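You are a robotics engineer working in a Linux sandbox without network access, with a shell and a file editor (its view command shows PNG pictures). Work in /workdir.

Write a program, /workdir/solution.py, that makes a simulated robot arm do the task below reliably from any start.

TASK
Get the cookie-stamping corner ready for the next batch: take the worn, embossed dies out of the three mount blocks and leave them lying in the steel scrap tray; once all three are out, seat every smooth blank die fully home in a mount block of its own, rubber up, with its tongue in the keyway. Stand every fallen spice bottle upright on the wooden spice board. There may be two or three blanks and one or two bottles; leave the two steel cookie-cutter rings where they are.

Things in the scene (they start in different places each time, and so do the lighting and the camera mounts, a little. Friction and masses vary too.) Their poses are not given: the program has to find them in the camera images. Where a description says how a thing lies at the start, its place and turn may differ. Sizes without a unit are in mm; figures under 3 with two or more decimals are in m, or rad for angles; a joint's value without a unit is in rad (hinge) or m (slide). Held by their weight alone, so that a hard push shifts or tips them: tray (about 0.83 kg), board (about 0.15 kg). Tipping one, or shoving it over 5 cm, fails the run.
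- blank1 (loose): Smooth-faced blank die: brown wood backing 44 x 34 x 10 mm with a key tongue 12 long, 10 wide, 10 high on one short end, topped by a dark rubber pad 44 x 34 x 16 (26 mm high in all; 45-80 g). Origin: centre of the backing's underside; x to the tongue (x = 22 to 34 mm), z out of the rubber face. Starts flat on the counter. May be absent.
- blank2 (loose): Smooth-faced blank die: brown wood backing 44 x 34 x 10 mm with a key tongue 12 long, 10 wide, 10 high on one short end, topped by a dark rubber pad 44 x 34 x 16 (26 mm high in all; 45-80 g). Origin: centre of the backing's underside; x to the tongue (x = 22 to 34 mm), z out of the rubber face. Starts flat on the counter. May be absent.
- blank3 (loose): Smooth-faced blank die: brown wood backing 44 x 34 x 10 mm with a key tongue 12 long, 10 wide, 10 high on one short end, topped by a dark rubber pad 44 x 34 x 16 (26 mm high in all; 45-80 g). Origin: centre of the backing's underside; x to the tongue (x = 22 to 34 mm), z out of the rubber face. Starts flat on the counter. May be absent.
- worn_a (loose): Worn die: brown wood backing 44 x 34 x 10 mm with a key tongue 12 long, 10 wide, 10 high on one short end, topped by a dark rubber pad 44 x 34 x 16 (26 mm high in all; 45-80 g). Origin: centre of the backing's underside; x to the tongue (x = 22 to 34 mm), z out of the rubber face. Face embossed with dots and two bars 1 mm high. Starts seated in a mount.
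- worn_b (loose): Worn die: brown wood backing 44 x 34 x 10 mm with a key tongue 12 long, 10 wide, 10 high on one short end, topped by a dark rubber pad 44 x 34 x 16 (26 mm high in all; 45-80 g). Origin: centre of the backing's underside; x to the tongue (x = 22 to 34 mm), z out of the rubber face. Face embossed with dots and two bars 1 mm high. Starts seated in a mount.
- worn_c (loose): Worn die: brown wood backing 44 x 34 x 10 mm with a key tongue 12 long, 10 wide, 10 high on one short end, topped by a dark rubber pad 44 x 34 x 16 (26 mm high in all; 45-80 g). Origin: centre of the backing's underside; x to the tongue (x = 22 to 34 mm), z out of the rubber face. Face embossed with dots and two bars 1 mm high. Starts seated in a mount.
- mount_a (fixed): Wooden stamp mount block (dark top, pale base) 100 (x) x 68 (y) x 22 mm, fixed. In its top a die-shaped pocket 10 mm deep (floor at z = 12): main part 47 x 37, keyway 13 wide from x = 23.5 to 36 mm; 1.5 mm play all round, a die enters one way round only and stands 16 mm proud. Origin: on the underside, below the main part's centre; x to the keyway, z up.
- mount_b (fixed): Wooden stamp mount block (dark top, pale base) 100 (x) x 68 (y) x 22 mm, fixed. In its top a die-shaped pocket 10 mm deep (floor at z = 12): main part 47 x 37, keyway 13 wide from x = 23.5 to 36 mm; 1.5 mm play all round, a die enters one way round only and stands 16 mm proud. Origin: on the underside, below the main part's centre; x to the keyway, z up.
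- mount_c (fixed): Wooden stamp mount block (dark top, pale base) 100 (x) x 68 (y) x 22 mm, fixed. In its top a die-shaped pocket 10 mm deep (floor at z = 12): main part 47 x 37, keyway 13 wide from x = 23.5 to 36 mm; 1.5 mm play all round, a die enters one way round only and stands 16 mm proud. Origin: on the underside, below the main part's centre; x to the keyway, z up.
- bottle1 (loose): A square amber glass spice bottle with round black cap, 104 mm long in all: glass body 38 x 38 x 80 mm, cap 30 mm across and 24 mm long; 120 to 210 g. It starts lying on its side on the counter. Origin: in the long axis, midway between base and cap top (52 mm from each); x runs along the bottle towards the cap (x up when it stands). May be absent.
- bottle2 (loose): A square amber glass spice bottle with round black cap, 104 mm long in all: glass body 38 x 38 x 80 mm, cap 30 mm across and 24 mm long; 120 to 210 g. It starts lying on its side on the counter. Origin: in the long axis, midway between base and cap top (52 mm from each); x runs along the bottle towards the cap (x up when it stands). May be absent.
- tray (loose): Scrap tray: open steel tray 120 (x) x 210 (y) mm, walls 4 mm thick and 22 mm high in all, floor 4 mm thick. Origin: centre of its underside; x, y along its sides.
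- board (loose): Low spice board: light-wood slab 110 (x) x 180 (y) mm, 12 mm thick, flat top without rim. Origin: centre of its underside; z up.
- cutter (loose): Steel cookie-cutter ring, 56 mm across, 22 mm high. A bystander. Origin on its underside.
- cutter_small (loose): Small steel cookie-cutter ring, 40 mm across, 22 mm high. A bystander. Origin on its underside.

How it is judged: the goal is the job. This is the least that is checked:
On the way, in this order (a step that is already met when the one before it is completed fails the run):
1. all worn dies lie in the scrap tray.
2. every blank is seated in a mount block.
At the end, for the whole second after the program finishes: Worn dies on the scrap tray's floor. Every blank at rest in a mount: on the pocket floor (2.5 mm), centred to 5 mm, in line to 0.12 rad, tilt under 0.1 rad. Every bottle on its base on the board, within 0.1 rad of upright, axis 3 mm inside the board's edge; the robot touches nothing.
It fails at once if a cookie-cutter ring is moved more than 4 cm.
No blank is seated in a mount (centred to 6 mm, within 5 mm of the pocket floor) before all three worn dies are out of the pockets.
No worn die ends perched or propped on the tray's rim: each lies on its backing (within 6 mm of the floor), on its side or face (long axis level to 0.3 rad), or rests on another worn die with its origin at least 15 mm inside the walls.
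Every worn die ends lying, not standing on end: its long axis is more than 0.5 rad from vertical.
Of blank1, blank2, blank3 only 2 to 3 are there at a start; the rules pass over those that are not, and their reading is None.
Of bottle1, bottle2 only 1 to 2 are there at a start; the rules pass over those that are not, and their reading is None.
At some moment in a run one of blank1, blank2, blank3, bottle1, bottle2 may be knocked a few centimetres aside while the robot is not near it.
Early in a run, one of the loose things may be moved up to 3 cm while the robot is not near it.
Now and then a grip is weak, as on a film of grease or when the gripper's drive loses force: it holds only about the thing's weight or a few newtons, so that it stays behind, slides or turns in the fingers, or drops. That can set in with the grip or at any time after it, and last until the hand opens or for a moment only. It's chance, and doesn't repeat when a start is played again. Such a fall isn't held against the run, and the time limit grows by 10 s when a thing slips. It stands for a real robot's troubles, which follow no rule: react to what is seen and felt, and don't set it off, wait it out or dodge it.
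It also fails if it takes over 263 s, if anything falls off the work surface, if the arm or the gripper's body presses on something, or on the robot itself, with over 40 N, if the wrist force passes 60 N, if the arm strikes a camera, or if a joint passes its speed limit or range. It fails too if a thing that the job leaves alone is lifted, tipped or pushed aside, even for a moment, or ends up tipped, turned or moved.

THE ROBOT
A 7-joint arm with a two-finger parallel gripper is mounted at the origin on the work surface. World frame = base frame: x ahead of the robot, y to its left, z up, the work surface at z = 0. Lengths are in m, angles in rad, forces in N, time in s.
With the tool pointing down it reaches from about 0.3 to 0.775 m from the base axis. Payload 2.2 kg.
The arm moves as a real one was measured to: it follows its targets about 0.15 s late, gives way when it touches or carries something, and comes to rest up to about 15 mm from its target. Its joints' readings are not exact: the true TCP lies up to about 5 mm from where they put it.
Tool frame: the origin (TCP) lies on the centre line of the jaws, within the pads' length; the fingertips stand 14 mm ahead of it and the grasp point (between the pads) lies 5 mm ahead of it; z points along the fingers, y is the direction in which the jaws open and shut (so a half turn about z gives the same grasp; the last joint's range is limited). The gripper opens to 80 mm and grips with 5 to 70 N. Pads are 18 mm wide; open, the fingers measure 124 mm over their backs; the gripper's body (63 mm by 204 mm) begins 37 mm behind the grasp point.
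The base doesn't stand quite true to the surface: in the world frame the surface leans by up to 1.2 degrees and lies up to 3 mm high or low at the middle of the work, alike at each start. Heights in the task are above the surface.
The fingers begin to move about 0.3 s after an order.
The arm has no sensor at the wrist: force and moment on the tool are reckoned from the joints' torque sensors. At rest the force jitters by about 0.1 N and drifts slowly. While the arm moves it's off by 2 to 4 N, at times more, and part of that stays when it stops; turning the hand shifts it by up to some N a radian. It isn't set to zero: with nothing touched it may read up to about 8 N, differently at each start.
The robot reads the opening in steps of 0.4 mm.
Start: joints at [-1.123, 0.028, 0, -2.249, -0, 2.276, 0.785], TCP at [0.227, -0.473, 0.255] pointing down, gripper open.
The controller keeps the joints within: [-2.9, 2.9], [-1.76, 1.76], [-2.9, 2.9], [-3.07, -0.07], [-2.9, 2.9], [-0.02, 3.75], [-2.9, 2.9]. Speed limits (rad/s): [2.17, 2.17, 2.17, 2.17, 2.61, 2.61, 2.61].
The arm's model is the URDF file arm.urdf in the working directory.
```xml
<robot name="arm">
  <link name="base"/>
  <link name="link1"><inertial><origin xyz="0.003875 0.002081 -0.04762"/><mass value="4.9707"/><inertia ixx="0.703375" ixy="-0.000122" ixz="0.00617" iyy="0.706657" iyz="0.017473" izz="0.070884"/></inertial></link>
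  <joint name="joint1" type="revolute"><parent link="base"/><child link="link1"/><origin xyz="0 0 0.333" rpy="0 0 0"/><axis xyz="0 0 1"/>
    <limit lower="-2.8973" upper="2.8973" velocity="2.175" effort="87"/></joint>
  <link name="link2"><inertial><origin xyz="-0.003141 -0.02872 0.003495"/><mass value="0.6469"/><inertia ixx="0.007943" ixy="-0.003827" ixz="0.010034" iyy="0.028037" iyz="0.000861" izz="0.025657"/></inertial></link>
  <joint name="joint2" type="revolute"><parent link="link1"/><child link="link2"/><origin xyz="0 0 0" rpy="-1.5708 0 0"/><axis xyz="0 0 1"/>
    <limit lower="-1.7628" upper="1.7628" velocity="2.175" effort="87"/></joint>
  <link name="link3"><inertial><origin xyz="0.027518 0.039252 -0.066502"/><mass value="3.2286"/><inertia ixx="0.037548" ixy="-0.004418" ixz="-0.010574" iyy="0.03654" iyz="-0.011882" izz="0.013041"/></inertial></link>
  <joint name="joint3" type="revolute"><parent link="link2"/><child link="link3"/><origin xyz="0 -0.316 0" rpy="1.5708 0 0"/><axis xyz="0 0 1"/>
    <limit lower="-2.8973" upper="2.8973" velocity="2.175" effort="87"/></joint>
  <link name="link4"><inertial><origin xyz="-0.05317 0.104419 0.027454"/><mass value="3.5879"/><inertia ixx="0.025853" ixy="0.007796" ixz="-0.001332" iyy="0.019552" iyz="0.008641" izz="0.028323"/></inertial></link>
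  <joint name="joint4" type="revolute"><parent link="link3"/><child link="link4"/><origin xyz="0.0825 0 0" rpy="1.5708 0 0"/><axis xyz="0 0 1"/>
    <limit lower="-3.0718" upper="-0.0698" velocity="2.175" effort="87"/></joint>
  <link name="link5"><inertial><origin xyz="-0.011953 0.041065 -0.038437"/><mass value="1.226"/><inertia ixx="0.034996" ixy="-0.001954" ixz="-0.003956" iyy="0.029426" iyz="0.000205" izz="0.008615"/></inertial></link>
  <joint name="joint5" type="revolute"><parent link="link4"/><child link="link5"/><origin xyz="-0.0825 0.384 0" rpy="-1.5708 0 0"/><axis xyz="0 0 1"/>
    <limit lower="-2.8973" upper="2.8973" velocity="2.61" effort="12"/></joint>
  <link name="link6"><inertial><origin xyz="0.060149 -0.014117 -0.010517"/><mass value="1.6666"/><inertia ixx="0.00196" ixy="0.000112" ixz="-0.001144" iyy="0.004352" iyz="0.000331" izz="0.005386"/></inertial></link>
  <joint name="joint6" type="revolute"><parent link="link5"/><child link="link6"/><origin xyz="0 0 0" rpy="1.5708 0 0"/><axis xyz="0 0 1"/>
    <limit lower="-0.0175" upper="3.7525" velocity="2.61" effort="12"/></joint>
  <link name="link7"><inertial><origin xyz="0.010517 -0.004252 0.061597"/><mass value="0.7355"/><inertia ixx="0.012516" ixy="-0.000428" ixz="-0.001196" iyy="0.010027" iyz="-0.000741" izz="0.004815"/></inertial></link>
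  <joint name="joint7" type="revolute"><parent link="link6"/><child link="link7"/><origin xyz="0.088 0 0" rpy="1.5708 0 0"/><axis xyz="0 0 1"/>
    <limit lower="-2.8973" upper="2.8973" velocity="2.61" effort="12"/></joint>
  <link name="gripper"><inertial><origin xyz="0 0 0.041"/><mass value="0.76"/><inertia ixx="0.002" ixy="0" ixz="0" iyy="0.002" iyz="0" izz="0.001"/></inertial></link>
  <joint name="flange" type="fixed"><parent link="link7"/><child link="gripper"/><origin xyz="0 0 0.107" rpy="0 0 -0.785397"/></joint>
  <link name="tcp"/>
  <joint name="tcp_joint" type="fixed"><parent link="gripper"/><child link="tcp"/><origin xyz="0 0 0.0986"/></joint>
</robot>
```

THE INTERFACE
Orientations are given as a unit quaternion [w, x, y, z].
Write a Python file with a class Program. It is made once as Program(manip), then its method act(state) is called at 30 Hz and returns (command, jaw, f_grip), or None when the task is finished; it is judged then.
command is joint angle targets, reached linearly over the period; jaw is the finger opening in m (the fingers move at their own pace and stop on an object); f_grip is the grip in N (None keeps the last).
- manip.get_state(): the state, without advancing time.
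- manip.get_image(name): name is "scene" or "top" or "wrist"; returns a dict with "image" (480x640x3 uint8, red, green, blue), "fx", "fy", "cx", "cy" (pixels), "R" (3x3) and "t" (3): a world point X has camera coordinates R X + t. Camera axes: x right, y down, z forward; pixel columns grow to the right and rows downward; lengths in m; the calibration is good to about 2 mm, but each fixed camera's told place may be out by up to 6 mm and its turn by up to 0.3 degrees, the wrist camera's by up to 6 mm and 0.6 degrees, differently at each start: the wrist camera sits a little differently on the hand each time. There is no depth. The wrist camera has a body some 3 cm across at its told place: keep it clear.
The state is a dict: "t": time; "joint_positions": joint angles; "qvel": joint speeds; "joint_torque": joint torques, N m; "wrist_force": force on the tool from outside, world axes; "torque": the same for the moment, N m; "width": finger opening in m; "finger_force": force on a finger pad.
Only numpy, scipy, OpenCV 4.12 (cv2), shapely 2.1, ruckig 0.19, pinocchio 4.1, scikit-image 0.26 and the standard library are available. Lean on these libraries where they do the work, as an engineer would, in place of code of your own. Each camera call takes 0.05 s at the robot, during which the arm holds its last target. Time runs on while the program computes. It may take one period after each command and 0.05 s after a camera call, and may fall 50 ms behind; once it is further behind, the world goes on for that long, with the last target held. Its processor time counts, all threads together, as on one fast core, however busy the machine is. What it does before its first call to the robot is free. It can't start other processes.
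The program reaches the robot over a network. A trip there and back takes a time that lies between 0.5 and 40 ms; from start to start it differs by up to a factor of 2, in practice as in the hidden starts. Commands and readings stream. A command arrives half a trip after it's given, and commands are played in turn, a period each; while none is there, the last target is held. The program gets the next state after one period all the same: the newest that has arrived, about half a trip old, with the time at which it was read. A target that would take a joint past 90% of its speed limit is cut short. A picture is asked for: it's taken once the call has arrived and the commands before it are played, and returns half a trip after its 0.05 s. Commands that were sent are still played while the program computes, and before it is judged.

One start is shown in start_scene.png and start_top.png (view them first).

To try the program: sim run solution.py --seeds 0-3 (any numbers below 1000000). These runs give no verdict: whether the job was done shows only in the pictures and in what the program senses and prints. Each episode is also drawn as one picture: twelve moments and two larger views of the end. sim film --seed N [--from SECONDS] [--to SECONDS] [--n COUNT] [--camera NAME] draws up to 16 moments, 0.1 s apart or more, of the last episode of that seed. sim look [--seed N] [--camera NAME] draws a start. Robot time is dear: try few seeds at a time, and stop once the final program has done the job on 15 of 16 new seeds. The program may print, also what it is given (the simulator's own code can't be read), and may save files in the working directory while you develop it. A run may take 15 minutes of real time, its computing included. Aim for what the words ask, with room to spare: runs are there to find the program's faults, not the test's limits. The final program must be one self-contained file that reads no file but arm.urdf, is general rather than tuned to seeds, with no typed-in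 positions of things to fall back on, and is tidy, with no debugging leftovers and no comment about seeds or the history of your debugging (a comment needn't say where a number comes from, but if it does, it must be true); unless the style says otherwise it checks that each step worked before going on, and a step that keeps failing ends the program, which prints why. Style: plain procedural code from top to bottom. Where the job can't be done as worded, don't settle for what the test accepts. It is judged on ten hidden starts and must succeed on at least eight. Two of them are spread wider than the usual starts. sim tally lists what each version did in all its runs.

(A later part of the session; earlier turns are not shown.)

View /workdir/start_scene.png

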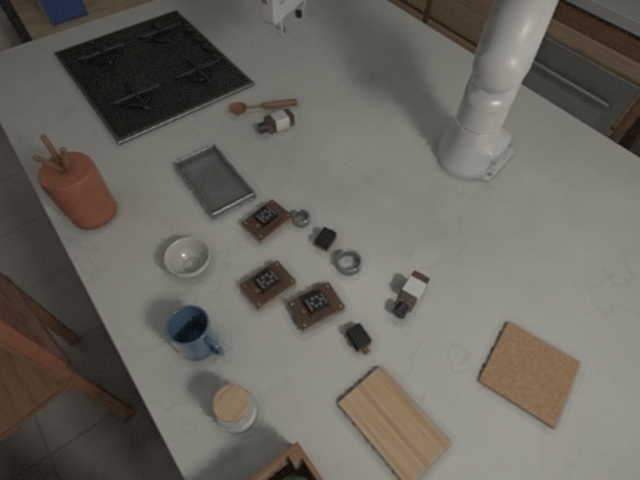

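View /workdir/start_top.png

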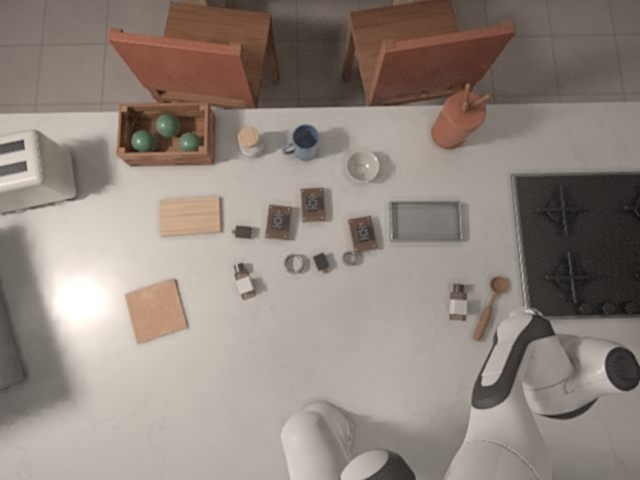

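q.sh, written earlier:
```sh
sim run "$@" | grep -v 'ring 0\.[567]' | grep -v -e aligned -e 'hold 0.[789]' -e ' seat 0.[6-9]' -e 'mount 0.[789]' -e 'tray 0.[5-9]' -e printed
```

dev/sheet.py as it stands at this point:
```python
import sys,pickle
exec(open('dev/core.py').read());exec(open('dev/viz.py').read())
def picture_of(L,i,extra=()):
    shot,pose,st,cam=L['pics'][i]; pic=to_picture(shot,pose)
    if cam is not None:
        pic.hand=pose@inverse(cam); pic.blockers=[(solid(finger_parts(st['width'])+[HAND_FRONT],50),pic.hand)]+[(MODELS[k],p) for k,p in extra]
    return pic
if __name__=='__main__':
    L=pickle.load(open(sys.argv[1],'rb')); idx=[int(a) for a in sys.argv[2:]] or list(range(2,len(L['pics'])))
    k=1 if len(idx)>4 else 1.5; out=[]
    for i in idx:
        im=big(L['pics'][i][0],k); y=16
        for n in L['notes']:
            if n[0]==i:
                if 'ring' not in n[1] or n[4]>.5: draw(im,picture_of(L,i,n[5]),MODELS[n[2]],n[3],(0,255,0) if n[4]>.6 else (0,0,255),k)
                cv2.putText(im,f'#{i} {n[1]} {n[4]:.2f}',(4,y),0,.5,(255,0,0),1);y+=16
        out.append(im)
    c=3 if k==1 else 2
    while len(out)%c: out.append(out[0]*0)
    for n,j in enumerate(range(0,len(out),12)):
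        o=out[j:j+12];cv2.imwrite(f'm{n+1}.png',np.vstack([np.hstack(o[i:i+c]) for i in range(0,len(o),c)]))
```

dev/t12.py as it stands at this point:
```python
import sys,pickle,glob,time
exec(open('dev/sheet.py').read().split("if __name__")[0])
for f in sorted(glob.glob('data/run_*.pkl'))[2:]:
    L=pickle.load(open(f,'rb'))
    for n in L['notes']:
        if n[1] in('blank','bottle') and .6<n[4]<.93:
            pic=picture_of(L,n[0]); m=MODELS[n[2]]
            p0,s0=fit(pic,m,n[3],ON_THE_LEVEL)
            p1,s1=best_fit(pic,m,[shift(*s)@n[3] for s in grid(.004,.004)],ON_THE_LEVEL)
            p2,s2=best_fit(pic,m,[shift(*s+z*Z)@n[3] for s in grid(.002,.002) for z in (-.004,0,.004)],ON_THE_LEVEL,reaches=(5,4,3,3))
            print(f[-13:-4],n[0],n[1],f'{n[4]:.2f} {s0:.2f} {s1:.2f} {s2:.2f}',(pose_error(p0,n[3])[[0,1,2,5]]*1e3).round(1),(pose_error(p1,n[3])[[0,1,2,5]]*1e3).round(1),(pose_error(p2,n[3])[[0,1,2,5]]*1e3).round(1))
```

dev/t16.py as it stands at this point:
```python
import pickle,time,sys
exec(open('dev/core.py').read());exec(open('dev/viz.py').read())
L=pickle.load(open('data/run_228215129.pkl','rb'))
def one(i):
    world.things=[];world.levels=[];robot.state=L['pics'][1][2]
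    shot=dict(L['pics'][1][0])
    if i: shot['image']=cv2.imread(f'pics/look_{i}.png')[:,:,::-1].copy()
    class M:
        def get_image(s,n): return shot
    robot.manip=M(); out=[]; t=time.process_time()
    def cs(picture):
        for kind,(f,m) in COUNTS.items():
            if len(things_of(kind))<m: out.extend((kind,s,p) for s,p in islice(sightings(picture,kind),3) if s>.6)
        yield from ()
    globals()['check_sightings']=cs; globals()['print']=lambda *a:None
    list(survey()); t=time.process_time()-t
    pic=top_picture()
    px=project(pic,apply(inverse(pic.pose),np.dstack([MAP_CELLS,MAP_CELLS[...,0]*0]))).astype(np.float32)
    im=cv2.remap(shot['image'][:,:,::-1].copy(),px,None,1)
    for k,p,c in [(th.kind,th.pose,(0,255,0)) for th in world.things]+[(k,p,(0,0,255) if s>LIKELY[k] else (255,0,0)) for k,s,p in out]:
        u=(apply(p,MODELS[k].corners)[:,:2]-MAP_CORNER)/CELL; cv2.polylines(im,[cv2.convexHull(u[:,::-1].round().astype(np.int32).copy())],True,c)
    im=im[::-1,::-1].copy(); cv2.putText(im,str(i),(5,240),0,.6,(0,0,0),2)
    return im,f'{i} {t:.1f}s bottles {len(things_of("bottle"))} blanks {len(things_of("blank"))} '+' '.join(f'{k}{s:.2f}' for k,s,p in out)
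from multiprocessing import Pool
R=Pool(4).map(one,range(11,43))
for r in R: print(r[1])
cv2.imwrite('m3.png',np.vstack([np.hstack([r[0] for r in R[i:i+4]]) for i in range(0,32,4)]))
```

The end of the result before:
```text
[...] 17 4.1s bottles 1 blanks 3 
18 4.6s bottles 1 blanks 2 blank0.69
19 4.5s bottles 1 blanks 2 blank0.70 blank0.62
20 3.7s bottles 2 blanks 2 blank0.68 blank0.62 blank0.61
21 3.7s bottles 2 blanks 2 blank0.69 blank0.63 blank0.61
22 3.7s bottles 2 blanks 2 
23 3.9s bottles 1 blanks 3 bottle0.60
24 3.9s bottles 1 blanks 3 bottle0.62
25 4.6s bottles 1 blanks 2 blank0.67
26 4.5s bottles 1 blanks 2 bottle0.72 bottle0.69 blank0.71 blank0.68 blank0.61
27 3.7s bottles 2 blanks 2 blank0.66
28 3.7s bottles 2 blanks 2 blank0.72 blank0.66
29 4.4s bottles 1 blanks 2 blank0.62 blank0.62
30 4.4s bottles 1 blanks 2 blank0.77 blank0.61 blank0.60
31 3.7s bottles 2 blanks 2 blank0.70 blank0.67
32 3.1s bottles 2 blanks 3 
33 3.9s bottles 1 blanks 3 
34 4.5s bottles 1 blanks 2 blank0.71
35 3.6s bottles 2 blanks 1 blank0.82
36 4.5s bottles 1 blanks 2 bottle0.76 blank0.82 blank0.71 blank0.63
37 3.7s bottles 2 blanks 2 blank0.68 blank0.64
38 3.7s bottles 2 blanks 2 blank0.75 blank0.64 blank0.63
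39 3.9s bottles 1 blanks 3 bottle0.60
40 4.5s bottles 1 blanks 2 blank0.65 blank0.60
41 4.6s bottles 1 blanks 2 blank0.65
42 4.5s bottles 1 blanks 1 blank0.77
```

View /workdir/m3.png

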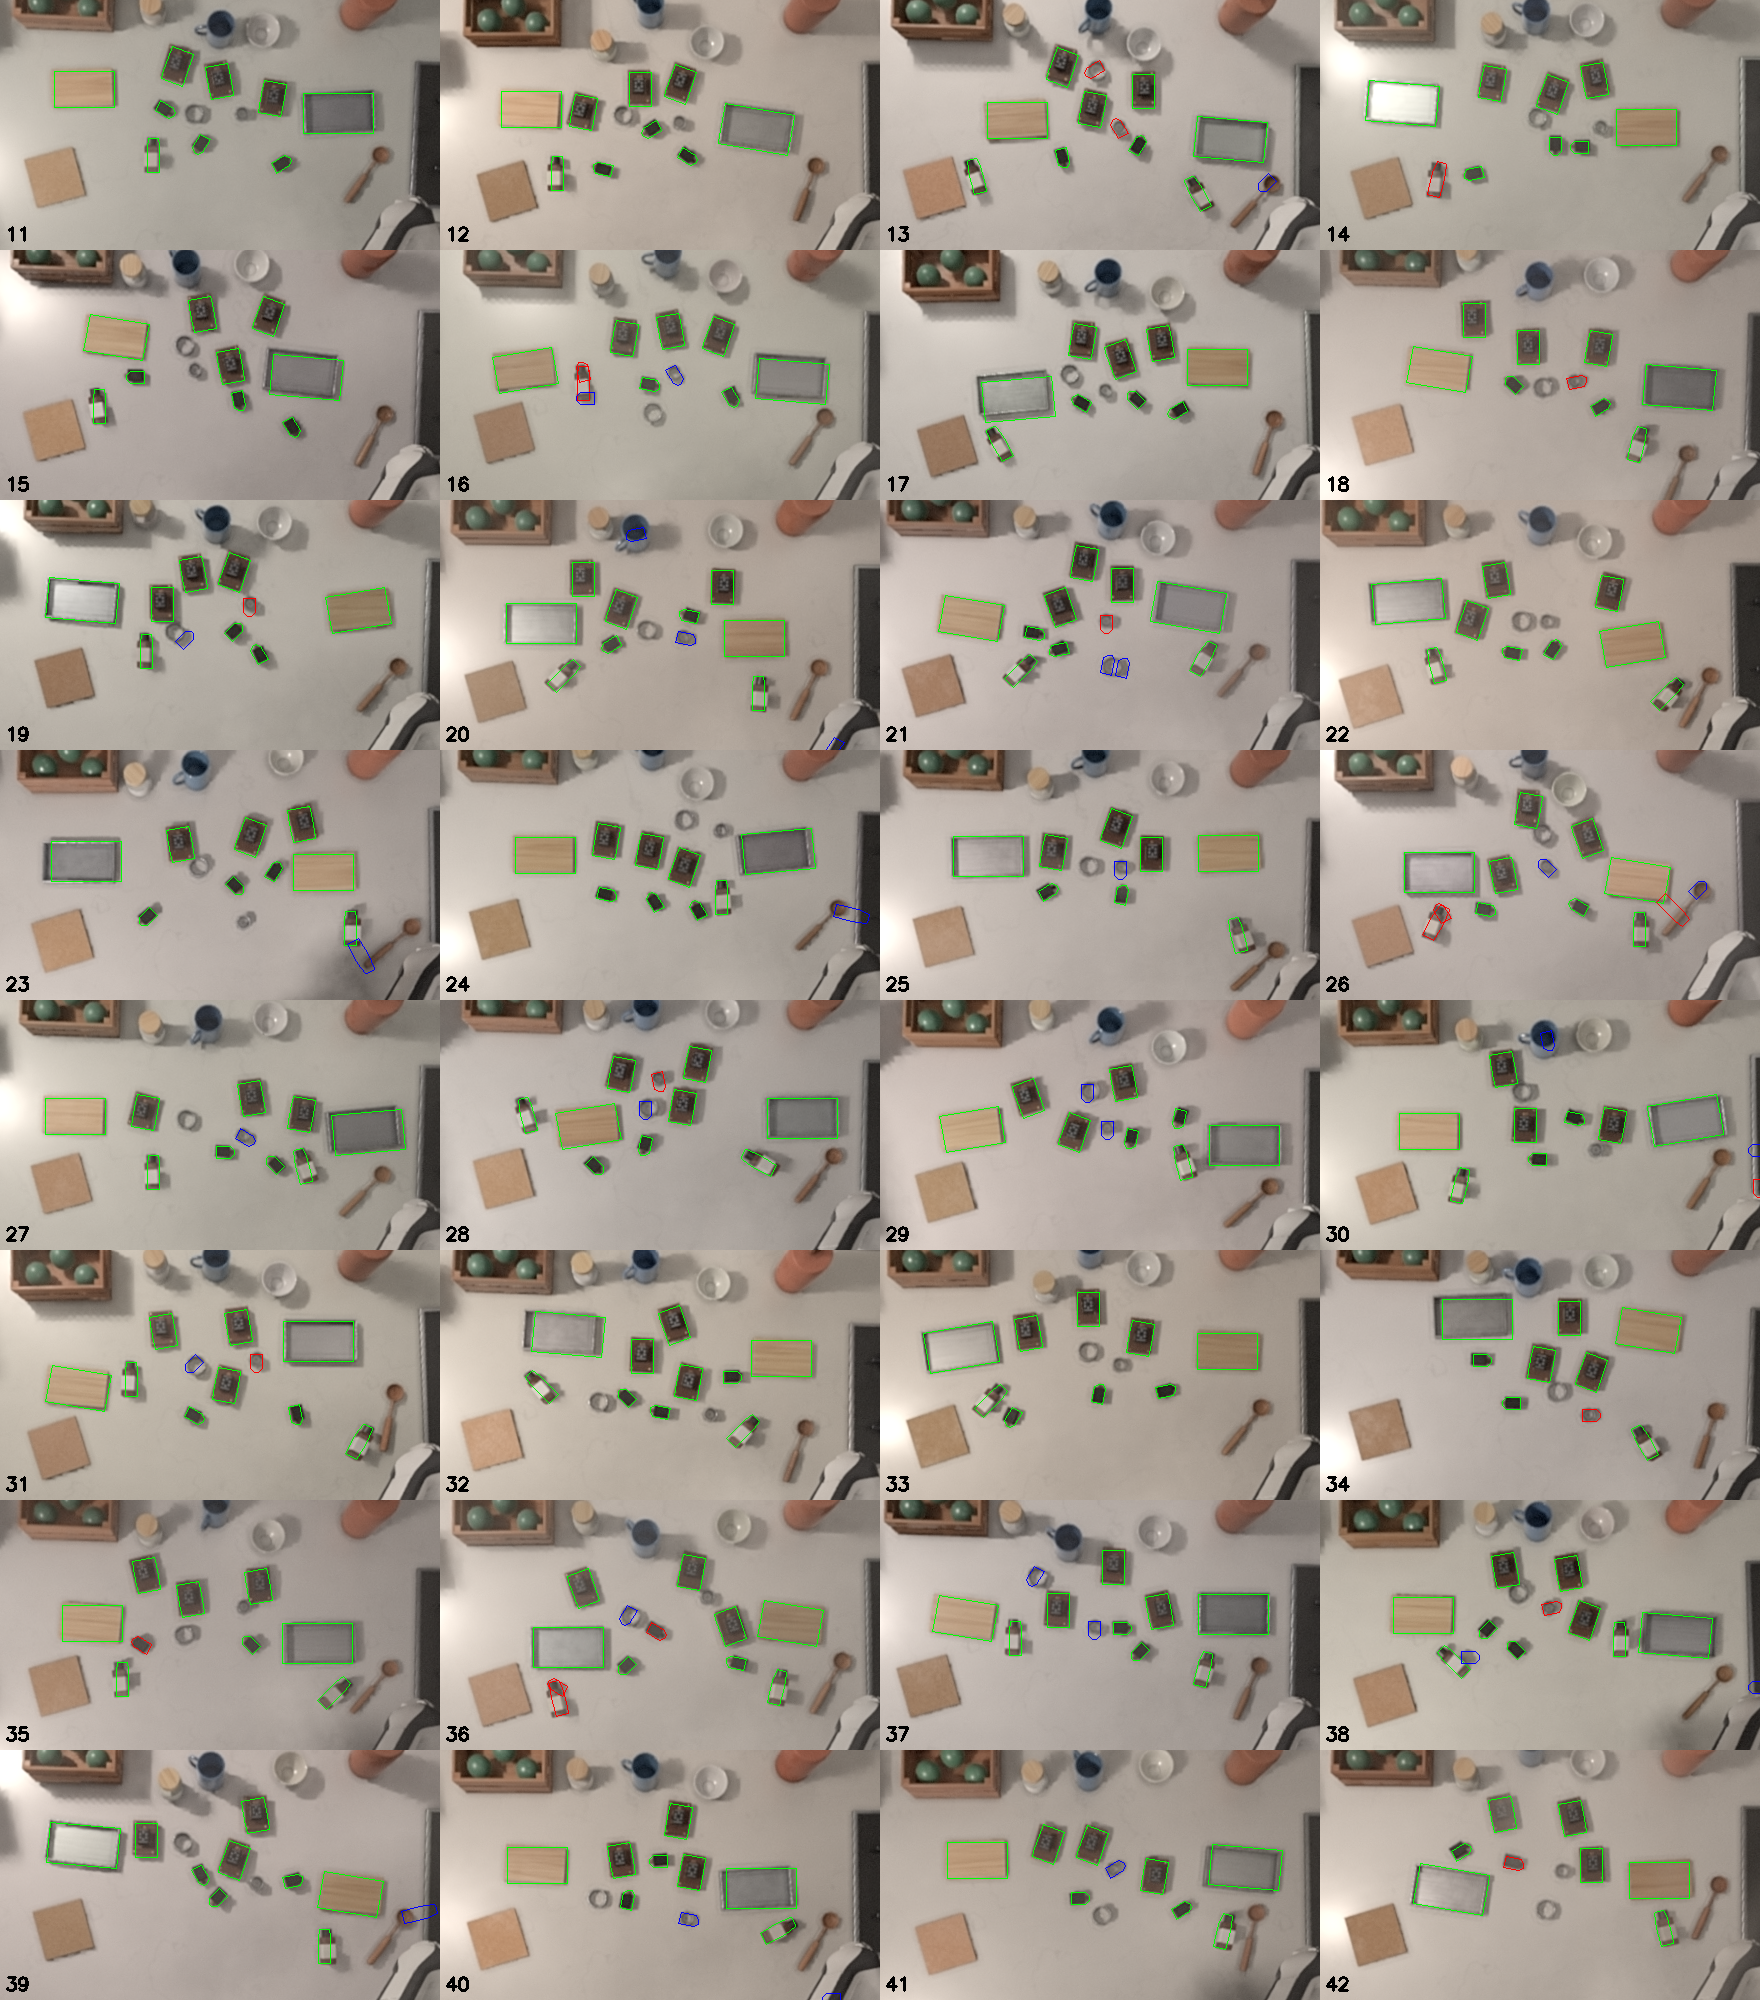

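```bash
cd /workdir; sh dev/q.sh dev/drop.py --seeds 13,14,15 2>&1 | grep -v -e neighbour -e rival -e 'standing 0.[0-4]'
```

```text
seed 13: ran (149.04 s, 21.26 s of it while the program computed)
  peaks (forces smoothed over 0.04 s; joint_speed as a share of its limit): {'wrist_N': 8.03, 'joint_speed': 0.73}
        #2 bottle 0.91 [357.  308.8  16.8]
    found ['mount', 'mount', 'mount', 'board', 'blank', 'blank', 'blank', 'tray', 'bottle']
    t 10.1 worn cost 1.1 open 0.048 tilt 0 tray
    set -2.0 [-0.2  5.5  4.2]
        #6 placed 0.97 [591.7 462.1   1.1]
    t 23.5 worn cost 1.1 open 0.048 tilt 1 tray
    set -0.6 [-0.4  6.6  7.8]
        #10 placed 0.96 [5.824e+02 3.411e+02 4.000e-01]
    t 37.6 worn cost 4.1 open 0.048 tilt 1 tray
    INJECT worn 43.9
    45 s: trouble with a worn die: it slipped out of the fingers
        #13 fallen worn 0.99 [572.1 411.9   3.6]
        #14 fallen worn 0.95 [569.3 413.1   1.3]
        #15 placed 0.85 [591.9 461.    1.3]
        #16 placed 0.91 [5.825e+02 3.406e+02 4.000e-01]
        #17 blank 0.90 [475.7  11.7  -0.6]
        #18 blank 0.95 [476.7  12.1   1.6]
    t 58.9 blank cost 0.3 open 0.048 tilt 0 mount
    INJECT blank 63.7
    64 s: trouble with a blank: it slipped out of the fingers
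        #19 fallen blank 0.97 [482.5   4.9   1.3]
        #19 ring 0.99 [5.475e+02 2.600e+00 2.000e-01]
        #20 fallen blank 1.00 [480.8   9.3  -0.8]
    t 71.6 blank cost 5.2 open 0.058 tilt 0 mount
    pressed -0.3 [3.2 7.9 4.2]
        #22 seated 0.99 [618.1 -40.5  12.2]
        #23 blank 0.97 [ 4.583e+02 -1.291e+02  2.000e-01]
        #23 small ring 0.98 [ 515.3 -183.1    1.1]
    t 86.4 blank cost 0.3 open 0.048 tilt 0 mount
    pressed -0.5 [0.3 6.3 4.8]
        #25 seated 0.81 [ 660.  -166.    12.6]
        #26 blank 0.96 [377.5 195.   -1.4]
    t 100.8 blank cost 0.9 open 0.048 tilt 0 mount
    pressed -0.7 [0.4 6.5 4. ]
        #28 seated 0.95 [650.8 140.8   9.9]
        #29 board 0.86 [ 515.5 -325.9    3.6]
        #30 bottle 0.82 [356.9 308.6  16.9]
    t 118.5 bottle cost 5.2 open 0.052 tilt 30 board
    INJECT bottle 124.3
    124 s: trouble with a bottle: it slipped out of the fingers
        #31 bottle 0.94 [360.9 313.   16.9]
    t 126.7 bottle cost 5.2 open 0.052 tilt 30 board
    set -2.4 [ 2.8  4.7 -0.1]
        #33 standing 0.85 [ 520.4 -324.8   65.6]
    done after 148 s
    saved data/run_228731209.pkl cam [ 0.0011 -0.0027  0.003 ]
seed 14: ran (84.23 s, 32.04 s of it while the program computed)
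  peaks (forces smoothed over 0.04 s; joint_speed as a share of its limit): {'wrist_N': 6.51, 'joint_speed': 0.71}
    found ['mount', 'mount', 'mount', 'board', 'bottle', 'blank', 'blank', 'blank', 'tray']
    t 7.1 worn cost 1.1 open 0.048 tilt 0 tray
    set 0.4 [1.2 2.6 5. ]
        #5 placed 0.96 [ 524.  -195.1    3.8]
    t 19.7 worn cost 1.1 open 0.048 tilt 0 tray
        #7 tray 0.48 [ 5.199e+02 -2.547e+02  1.000e-01]
    set 1.2 [2.6 2.8 4.7]
        #9 placed 0.97 [ 510.3 -311.7    4.9]
    t 33.8 worn cost 6.1 open 0.048 tilt 0 tray
    INJECT worn 39.7
    41 s: trouble with a worn die: it slipped out of the fingers
        #12 fallen worn 0.39 [ 497.4 -314.6   55.9]
        #13 fallen worn 0.66 [685.8  24.4  31.6]
        #13 ring 0.96 [ 5.948e+02  9.140e+01 -4.000e-01]
        #14 fallen worn 0.61 [702.   20.4  52.9]
        #16 fallen worn 0.48 [546.4 -27.5  62.4]
        #17 fallen worn 0.60 [ 300.5 -450.2   33.4]
        #18 fallen worn 0.63 [ 297.  -460.5   51.6]
        #19 fallen worn 0.57 [312.  399.2  39.3]
        #20 fallen worn 0.54 [313.3 415.5  37.5]
    giving up after 81 s: a worn die can't be found
    saved data/run_228674890.pkl cam [ 0.0034 -0.0015  0.0018]
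seed 15: ran (165.82 s, 21.33 s of it while the program computed)
  peaks (forces smoothed over 0.04 s; joint_speed as a share of its limit): {'wrist_N': 18.76, 'joint_speed': 0.72}
        #2 bottle 0.90 [483.6 240.1  14.4]
    found ['mount', 'mount', 'mount', 'board', 'blank', 'blank', 'tray', 'bottle']
    t 9.7 worn cost 1.1 open 0.048 tilt 0 tray
    INJECT worn 15.7
        #4 tray 0.48 [ 522.4 -379.9   -2.2]
    set 2.7 [-3.8 -0.1  8.7]
        #6 placed 0.91 [ 512.2 -437.4    3.5]
    t 23.6 worn cost 1.1 open 0.048 tilt 1 tray
    set 0.8 [-3.1 -0.5  5.4]
        #10 placed 0.96 [ 519.8 -325.3    2.9]
    t 36.9 worn cost 9.5 open 0.058 tilt 1 tray
    set 1.3 [-1.3  0.1  6.5]
        #14 placed 0.94 [ 517.7 -370.9    4.4]
        #15 blank 0.98 [ 460.4 -206.4   -1.9]
    t 52.8 blank cost 0.3 open 0.048 tilt 0 mount
    INJECT blank 56.9
    58 s: trouble with a blank: it slipped out of the fingers
        #16 blank 0.93 [ 459.2 -180.9   -2.2]
    t 60.3 blank cost 0.3 open 0.048 tilt 0 mount
        #17 hold 1.00 [ 2.1  0.2  0.8  0.  -0.8  2.7]
        #17 seat 0.43 [ 641.2 -163.2   -2.1]
    pressed -2.2 [-1.2 -4.6  3.5]
        #18 seated 0.60 [ 640.7 -164.7   10.2]
        #19 fallen blank 0.89 [ 633.4 -164.1   17.9]
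        #20 seated 0.54 [ 642.4 -163.1   10.4]
        #20 fallen blank 0.89 [ 634.9 -161.    17.1]
    t 82.2 blank cost 11.3 open 0.048 tilt 13 None
        #21 hold 0.67 [-2.1  0.7  1.1 -0.  -0.1  3.9]
        #21 hold 0.64 [-1.7  0.8  0.7 -0.1  8.1  5.5]
        #21 hold 0.64 [-1.7  0.8  0.7 -0.1  8.1  5.5]
    set 0.4 [-4.8 -1.7  6.7]
        #22 blank 0.98 [ 422.4 -130.8   -2.8]
    t 94.7 blank cost 0.4 open 0.048 tilt 0 mount
    pressed 0.6 [-3.9 -1.4  7.2]
        #24 seated 0.83 [ 641.2 -163.2   10. ]
        #25 blank 0.95 [488.7  42.2  -2.2]
        #25 ring 0.99 [402.7  26.2  -3. ]
        #25 small ring 0.98 [525.7 -33.8  -2.7]
    t 109.1 blank cost 0.3 open 0.048 tilt 0 mount
        #26 seat 0.41 [628.6 123.4  -3.7]
    pressed 8.2 [ 0.1 -6.4 12.8]
    nudged -0.6
        #27 seated 0.56 [628.9 123.5   8.7]
        #28 fallen blank 0.97 [628.6 121.7   9.6]
        #29 seated 0.94 [627.8 123.8   8.1]
        #30 board 0.85 [522.  417.1  -6. ]
        #31 bottle 0.98 [540.1 202.4  15.4]
        #32 bottle 0.86 [540.  200.6  14.6]
    t 134.9 bottle cost 10.6 open 0.052 tilt 0 None
    INJECT bottle 140.4
    set 16.8 [-4.4 -0.7 17.9]
        #34 bottle 0.93 [447.3 186.9  14.9]
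    t 145.3 bottle cost 1.8 open 0.052 tilt 30 board
    set 0.5 [-2.5 -3.9  3.3]
        #36 standing 0.91 [526.3 420.1  60.3]
    done after 164 s
    saved data/run_228751897.pkl cam [-0.002   0.0056  0.0066]
seed 13 drawn, picture: /workdir/pics/film_24_13.png
seed 14 drawn, picture: /workdir/pics/film_24_14.png
seed 15 drawn, picture: /workdir/pics/film_24_15.png
3 run
```

```bash
cd /workdir; export OMP_NUM_THREADS=1; python dev/sheet.py data/run_228674890.pkl 11 12 13 14 17 18; cp m1.png m3.png; python dev/sheet.py data/run_228751897.pkl 17 18 20 23 24 26 27 29 33; python dev/t11.py data/run_228247597.pkl | head -3;  python dev/sheet.py data/run_228751897.pkl 17 18 20 23 24 26 27 29 33
```

View /workdir/m3.png

View /workdir/m1.png

```text
0 228247597 12 worn high old 0.88 new 0.91 fallen worn True [ 523.9 -195.3    3.1   -3.2   -0.6   -4.3] 3.0s
1 228247597 13 worn close old 0.90 new 0.90 fallen worn True [ 524.5 -192.6    4.    -3.7   -0.8    1.3] 1.5s
2 228247597 18 blank high old 0.87 new 0.89 fallen blank True [  513.    -39.4    22.2     2.5    -1.8 -2220.3] 2.4s
```

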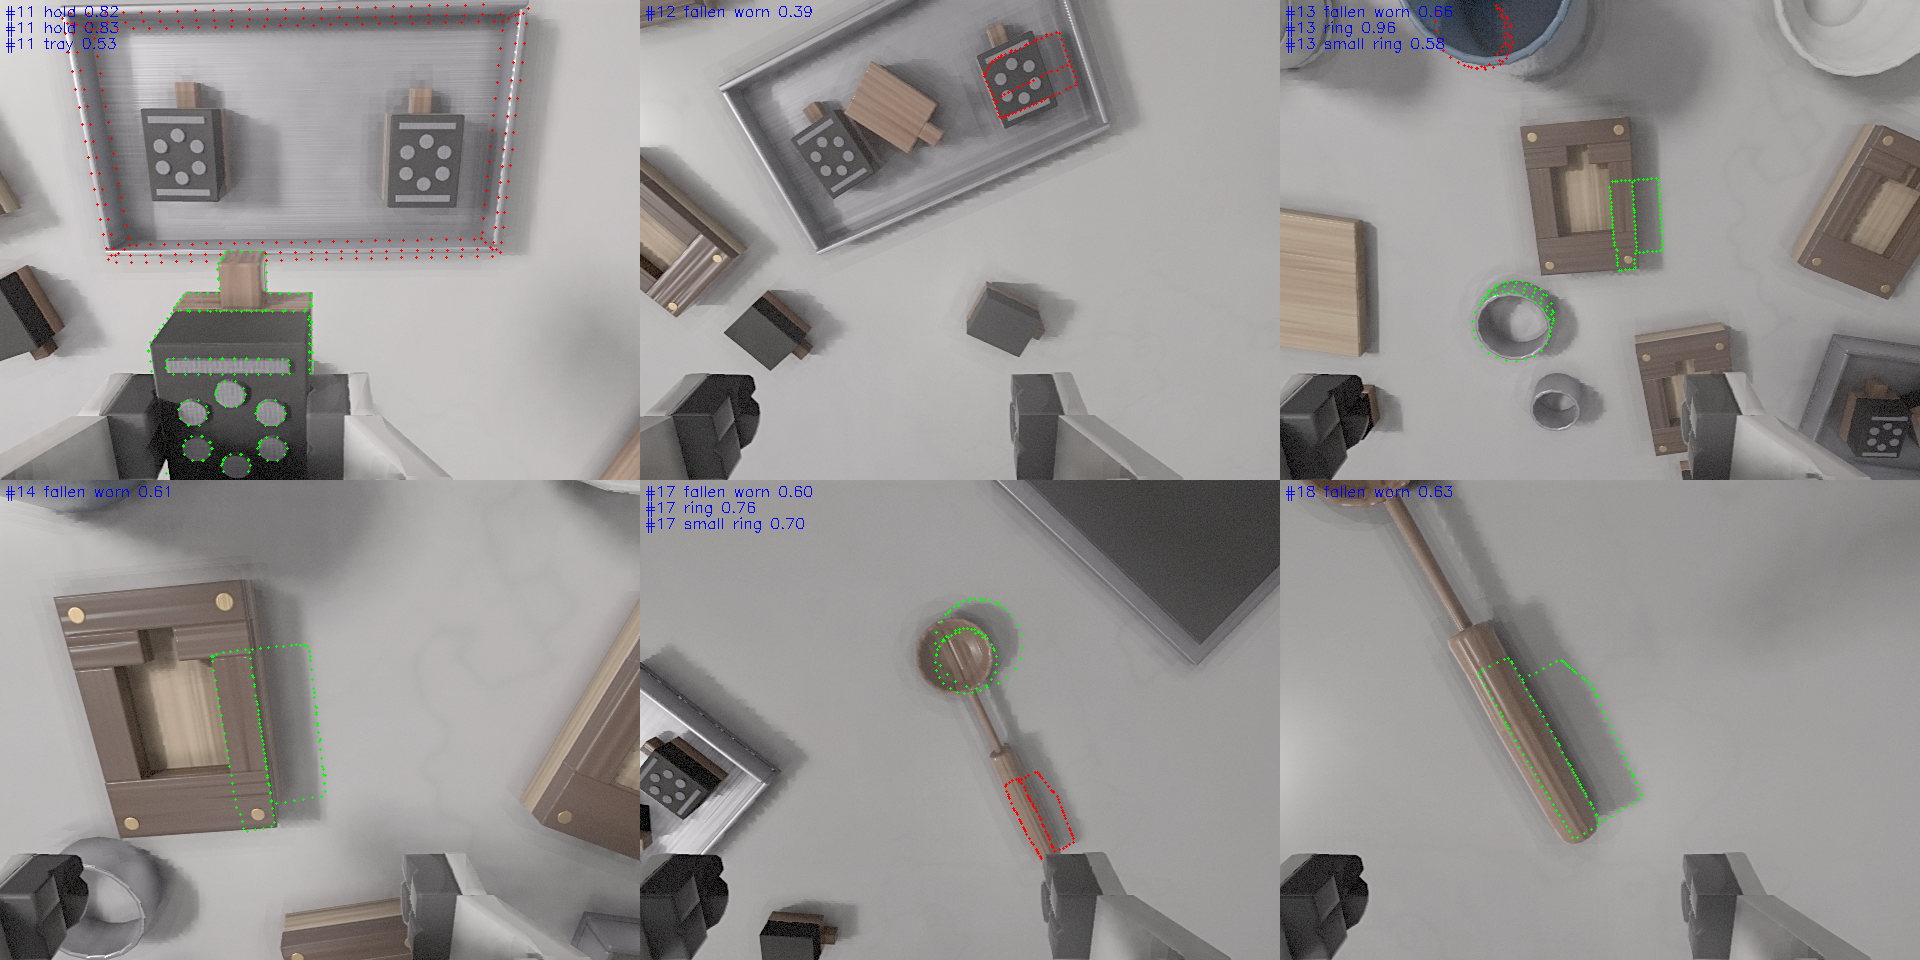

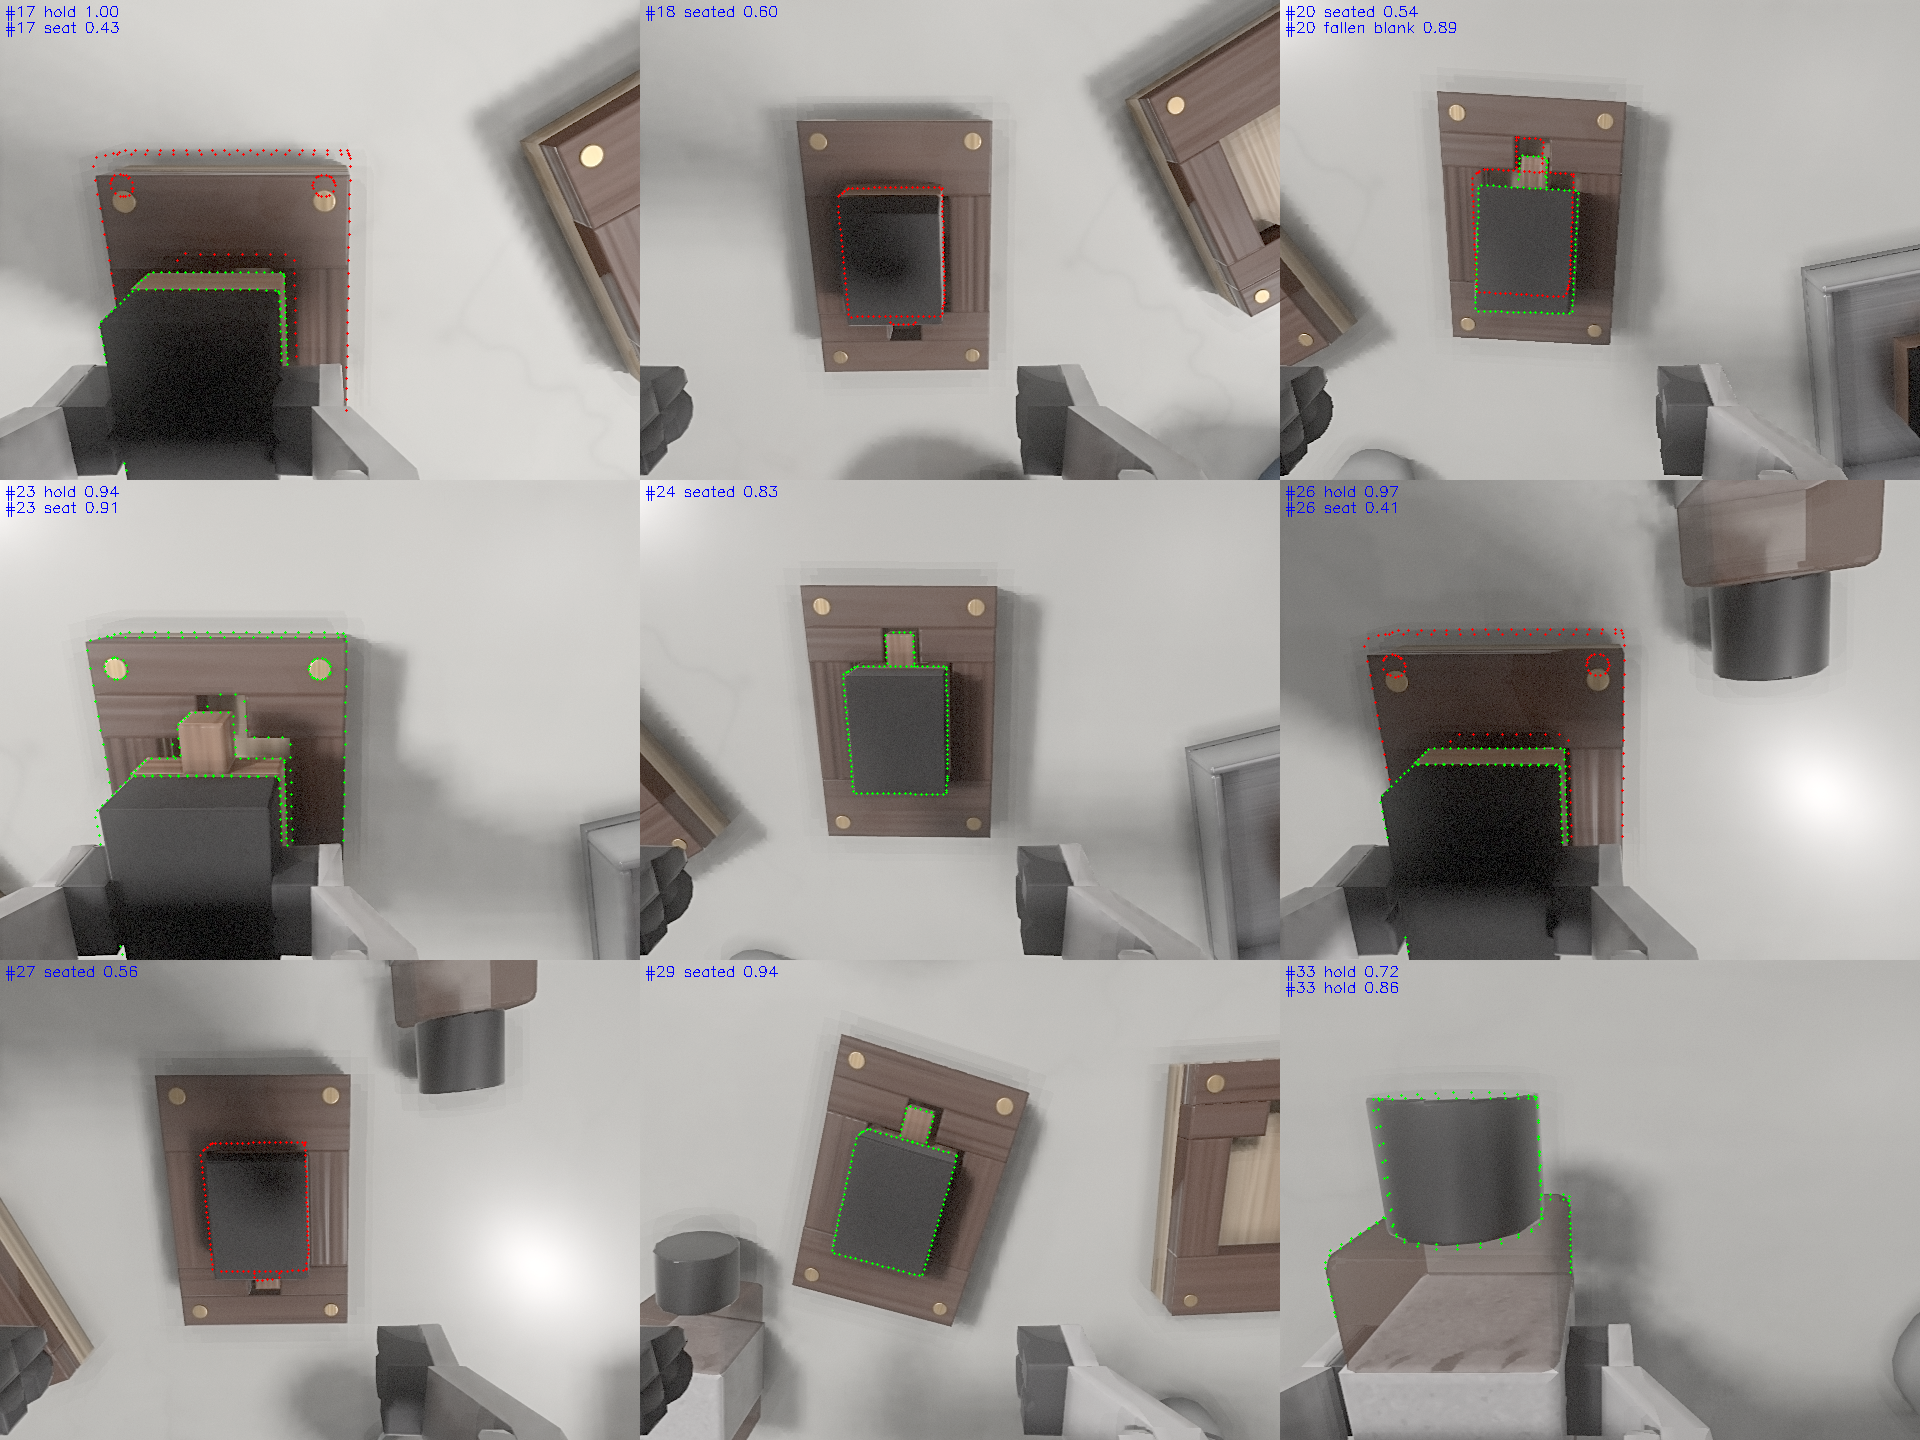

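```bash
cd /workdir; export OMP_NUM_THREADS=1; cat > dev/t17.py <<'EOF'
import sys,pickle,glob,time
exec(open('dev/sheet.py').read().split("if __name__")[0])
for f in sorted(glob.glob('data/run_*.pkl'))[2:]:
    L=pickle.load(open(f,'rb'))
    for n in L['notes']:
        if n[1]=='seat':
            pic=picture_of(L,n[0],n[5]); m=MODELS['mount']
            first=min((k[3] for k in L['notes'] if k[1]=='mount'),key=lambda p:distance(p,n[3]))
            if angle_between(first,n[3])>1: first=first@turn(Z,np.pi)
            g=search(pic,m,spun(first,(-.03,0,.03)),grid(.011,.001))+[first]
            p,s=best_fit(pic,m,g,np.array([0.003, 0.003, 0.003, 0.003, 0.003, 0.02]))
            print(f[-13:-4],n[0],f'{n[4]:.2f} {s:.2f} col {colour_match(pic,m,p):.2f}',(pose_error(p,n[3])[[0,1,2,5]]*1e3).round(1),(pose_error(p,first)[[0,1,2,5]]*1e3).round(1))
EOF
python dev/t17.py
cat > dev/t18.py <<'EOF'
import sys,pickle,glob,time
exec(open('dev/sheet.py').read().split("if __name__")[0])
NOTES=[]
def note(picture,label,model,pose,score): NOTES.append((label,model,pose,score))
out=[]
for f,i in (('data/run_228674890.pkl',12),('data/run_228247597.pkl',12),('data/run_228215129.pkl',13)):
    L=pickle.load(open(f,'rb'))
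    world.things=[];world.levels=[];world.clutter=np.zeros(IN_REACH.shape,bool);world.edges=world.clutter
    for k,p in L['world']:
        if k not in MOVABLE: add_thing(k,p)
    for n in L['notes']:
        if n[1]=='mount' and n[4]>.6: world.levels.append(tuple(n[3][:3,3]))
        if n[1]=='placed' and n[0]<i: add_thing('worn',n[3])
    pic=picture_of(L,i); th=add_thing('worn',counter_at(*apply(pic.hand,np.array([.01,.0033,.22]))[:2]))
    t0=time.process_time(); ok=locate_fallen(pic,th,.11,.12); l,m,p,s=NOTES[-1]; print(ok,s,desc(p),time.process_time()-t0)
    im=big(L['pics'][i][0],1); draw(im,pic,m,p,(0,255,0) if ok else (0,0,255),1); out.append(im)
cv2.imwrite('m1.png',np.hstack(out))
EOF
python dev/t18.py
```

```text
226314103 17 0.89 0.89 col 1.00 [ 0.   0.1 -0.   1.8] [ 0.4 -0.4 -0.4  1.7]
226314103 20 0.72 0.72 col 1.00 [-0.  0.  0.  0.] [ 0.8 -0.4 -0.2 -1.7]
226516910 17 0.85 0.85 col 1.00 [-0.   0.1  0.   1.7] [-0.   0.4 -1.2 -2. ]
226516910 20 0.73 0.54 col 1.00 [-1.1  0.3 -0.1 -3. ] [-1.4  1.  -0.4 -2.9]
226520138 15 0.75 0.74 col 1.00 [ 0.   0.  -0.1  0.4] [ 0.3 -0.5 -0.5  1.5]
226520138 18 0.68 0.70 col 1.00 [-0.  -0.  -0.   1.8] [-0.2 -0.7  0.1  2.5]
226575005 15 0.86 0.88 col 1.00 [ 0.  -0.  -0.   2.2] [-0.5  0.1 -0.5  2.4]
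226575005 19 0.76 0.77 col 1.00 [-0.   0.   0.   0.2] [-0.5  0.2 -0.5  1.3]
226575005 21 0.87 0.86 col 1.00 [-0.   0.   0.   0.8] [ 0.6 -0.  -0.5 -1.4]
226575005 22 0.80 0.80 col 1.00 [-0.   0.  -0.1  0.3] [ 0.7 -0.  -0.5 -2.6]
226575005 23 0.80 0.80 col 1.00 [-0.   0.1 -0.1  1.9] [ 0.6  0.1 -0.6  0.2]
226575005 25 0.88 0.88 col 1.00 [-0.   0.   0.   0.5] [-0.5  0.2 -0.5  1.3]
226575005 28 0.84 0.85 col 1.00 [-0.   0.  -0.  -0.1] [-0.3  0.1 -0.6  0.9]
226768961 19 0.79 0.80 col 1.00 [-0.  -0.  -0.1  1.7] [-0.5  0.8 -0.2  3.6]
226768961 22 0.89 0.92 col 1.00 [-0.   0.  -0.1  1.7] [-0.1  1.  -0.9  2.2]
226831400 20 0.86 0.86 col 1.00 [-0.   0.1 -0.2 -2.8] [-0.1  0.2 -0.5  0.2]
226831400 23 0.91 0.92 col 1.00 [-0.  -0.  -0.   1.1] [-0.3  0.1 -0.3  3. ]
226831400 26 0.70 0.71 col 1.00 [ 0.  -0.   0.1 -1.7] [ 1.   0.5 -0.   2.2]
227099861 18 0.90 0.91 col 1.00 [ 0.   0.  -0.  -0.8] [0.1 0.4 0.1 2.9]
227099861 25 0.91 0.92 col 1.00 [-0.  0. -0.  0.] [-0.  -0.7 -0.1 -1.7]
227099861 28 0.86 0.86 col 1.00 [-0.   0.1  0.   1.6] [ 0.4 -0.4  0.1 -0.4]
227538528 26 0.86 0.86 col 1.00 [-0.   0.  -0.   0.5] [-0.7  0.5 -0.7  1.4]
227538528 29 0.91 0.92 col 1.00 [-0.  0. -0. -0.] [ 1.   0.9 -0.8  0.4]
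227538528 33 0.80 0.80 col 1.00 [-0.  -0.  -0.   1.4] [-0.7  0.5 -0.6  2.6]
227699363 16 0.88 0.88 col 1.00 [-0.   0.   0.   0.2] [ 0.6  1.2 -0.1 -0.8]
227699363 19 0.83 0.84 col 1.00 [-0.  -0.   0.  -0.8] [ 0.5  1.2 -0.4  1.5]
227708015 19 0.45 0.65 col 1.00 [-1.2 -0.3  0.1 -3.2] [-0.9  0.4 -0.6 -5.7]
227778899 18 0.81 0.81 col 1.00 [-0.  0. -0.  0.] [-0.1  0.1 -0.2  1.9]
227778899 24 0.93 0.93 col 1.00 [-0.   0.   0.  -0.3] [-0.3 -2.4 -0.8 -3.3]
228215129 19 0.51 0.74 col 1.00 [-1.2  0.2  0.  -0.6] [-0.6  1.1 -0.9 -3.3]
228215129 22 0.60 0.64 col 1.00 [ 0.1 -0.1 -0.5  7.6] [-1.2  1.3 -0.9  5.3]
228215129 25 0.74 0.74 col 1.00 [-0.   0.1  0.  -0.4] [-0.9  1.2 -0.3  1.2]
228247597 15 0.84 0.85 col 1.00 [-0.   0.   0.  -0.1] [-0.5 -0.4  0.2 -2.1]
228247597 22 0.80 0.80 col 1.00 [-0.   0.   0.   0.1] [ 0.  -0.3  0.1 -0.4]
228247597 25 0.88 0.87 col 1.00 [-0.   0.  -0.  -0.2] [-0.1  0.2 -0.2  0.2]
228253214 19 0.46 0.65 col 1.00 [-1.2 -0.2  0.1 -1.6] [-1.1  0.5 -0.5 -1.8]
228731209 21 0.82 0.82 col 1.00 [ 0.   0.  -0.   1.2] [-0.4  0.6 -0.8 -1.9]
228731209 24 0.83 0.87 col 1.00 [-0.1 -0.1 -0.2  3.7] [-0.6  0.5 -0.6  2.7]
228731209 27 0.80 0.79 col 1.00 [-0.   0.   0.  -0.1] [-1.   0.7 -0.6 -2.7]
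228751897 17 0.43 0.86 col 1.00 [ 4.2 -1.3  0.   0.3] [ 4.1 -1.3 -0.7 -0.7]
228751897 23 0.91 0.91 col 1.00 [ 0.   0.  -0.  -0.1] [-0.1 -0.3 -0.3  0.2]
228751897 26 0.41 0.88 col 1.00 [ 4.2 -0.4 -0.   0.4] [ 4.1 -0.5 -0.1 -1.1]
True 0.574768758013322 [  366.7  -235.3    -1.5    91.2   -30.9 -2513.8] 3.4332656800000003
False 0.45954264825872543 [  493.2  -325.8    41.6  -733.2 -1352.   -350.2] 3.3892182770000003
True 0.9040731619807192 [ 571.1  392.1    1.7 -104.1   -0.7 -181. ] 3.357694243000001
```

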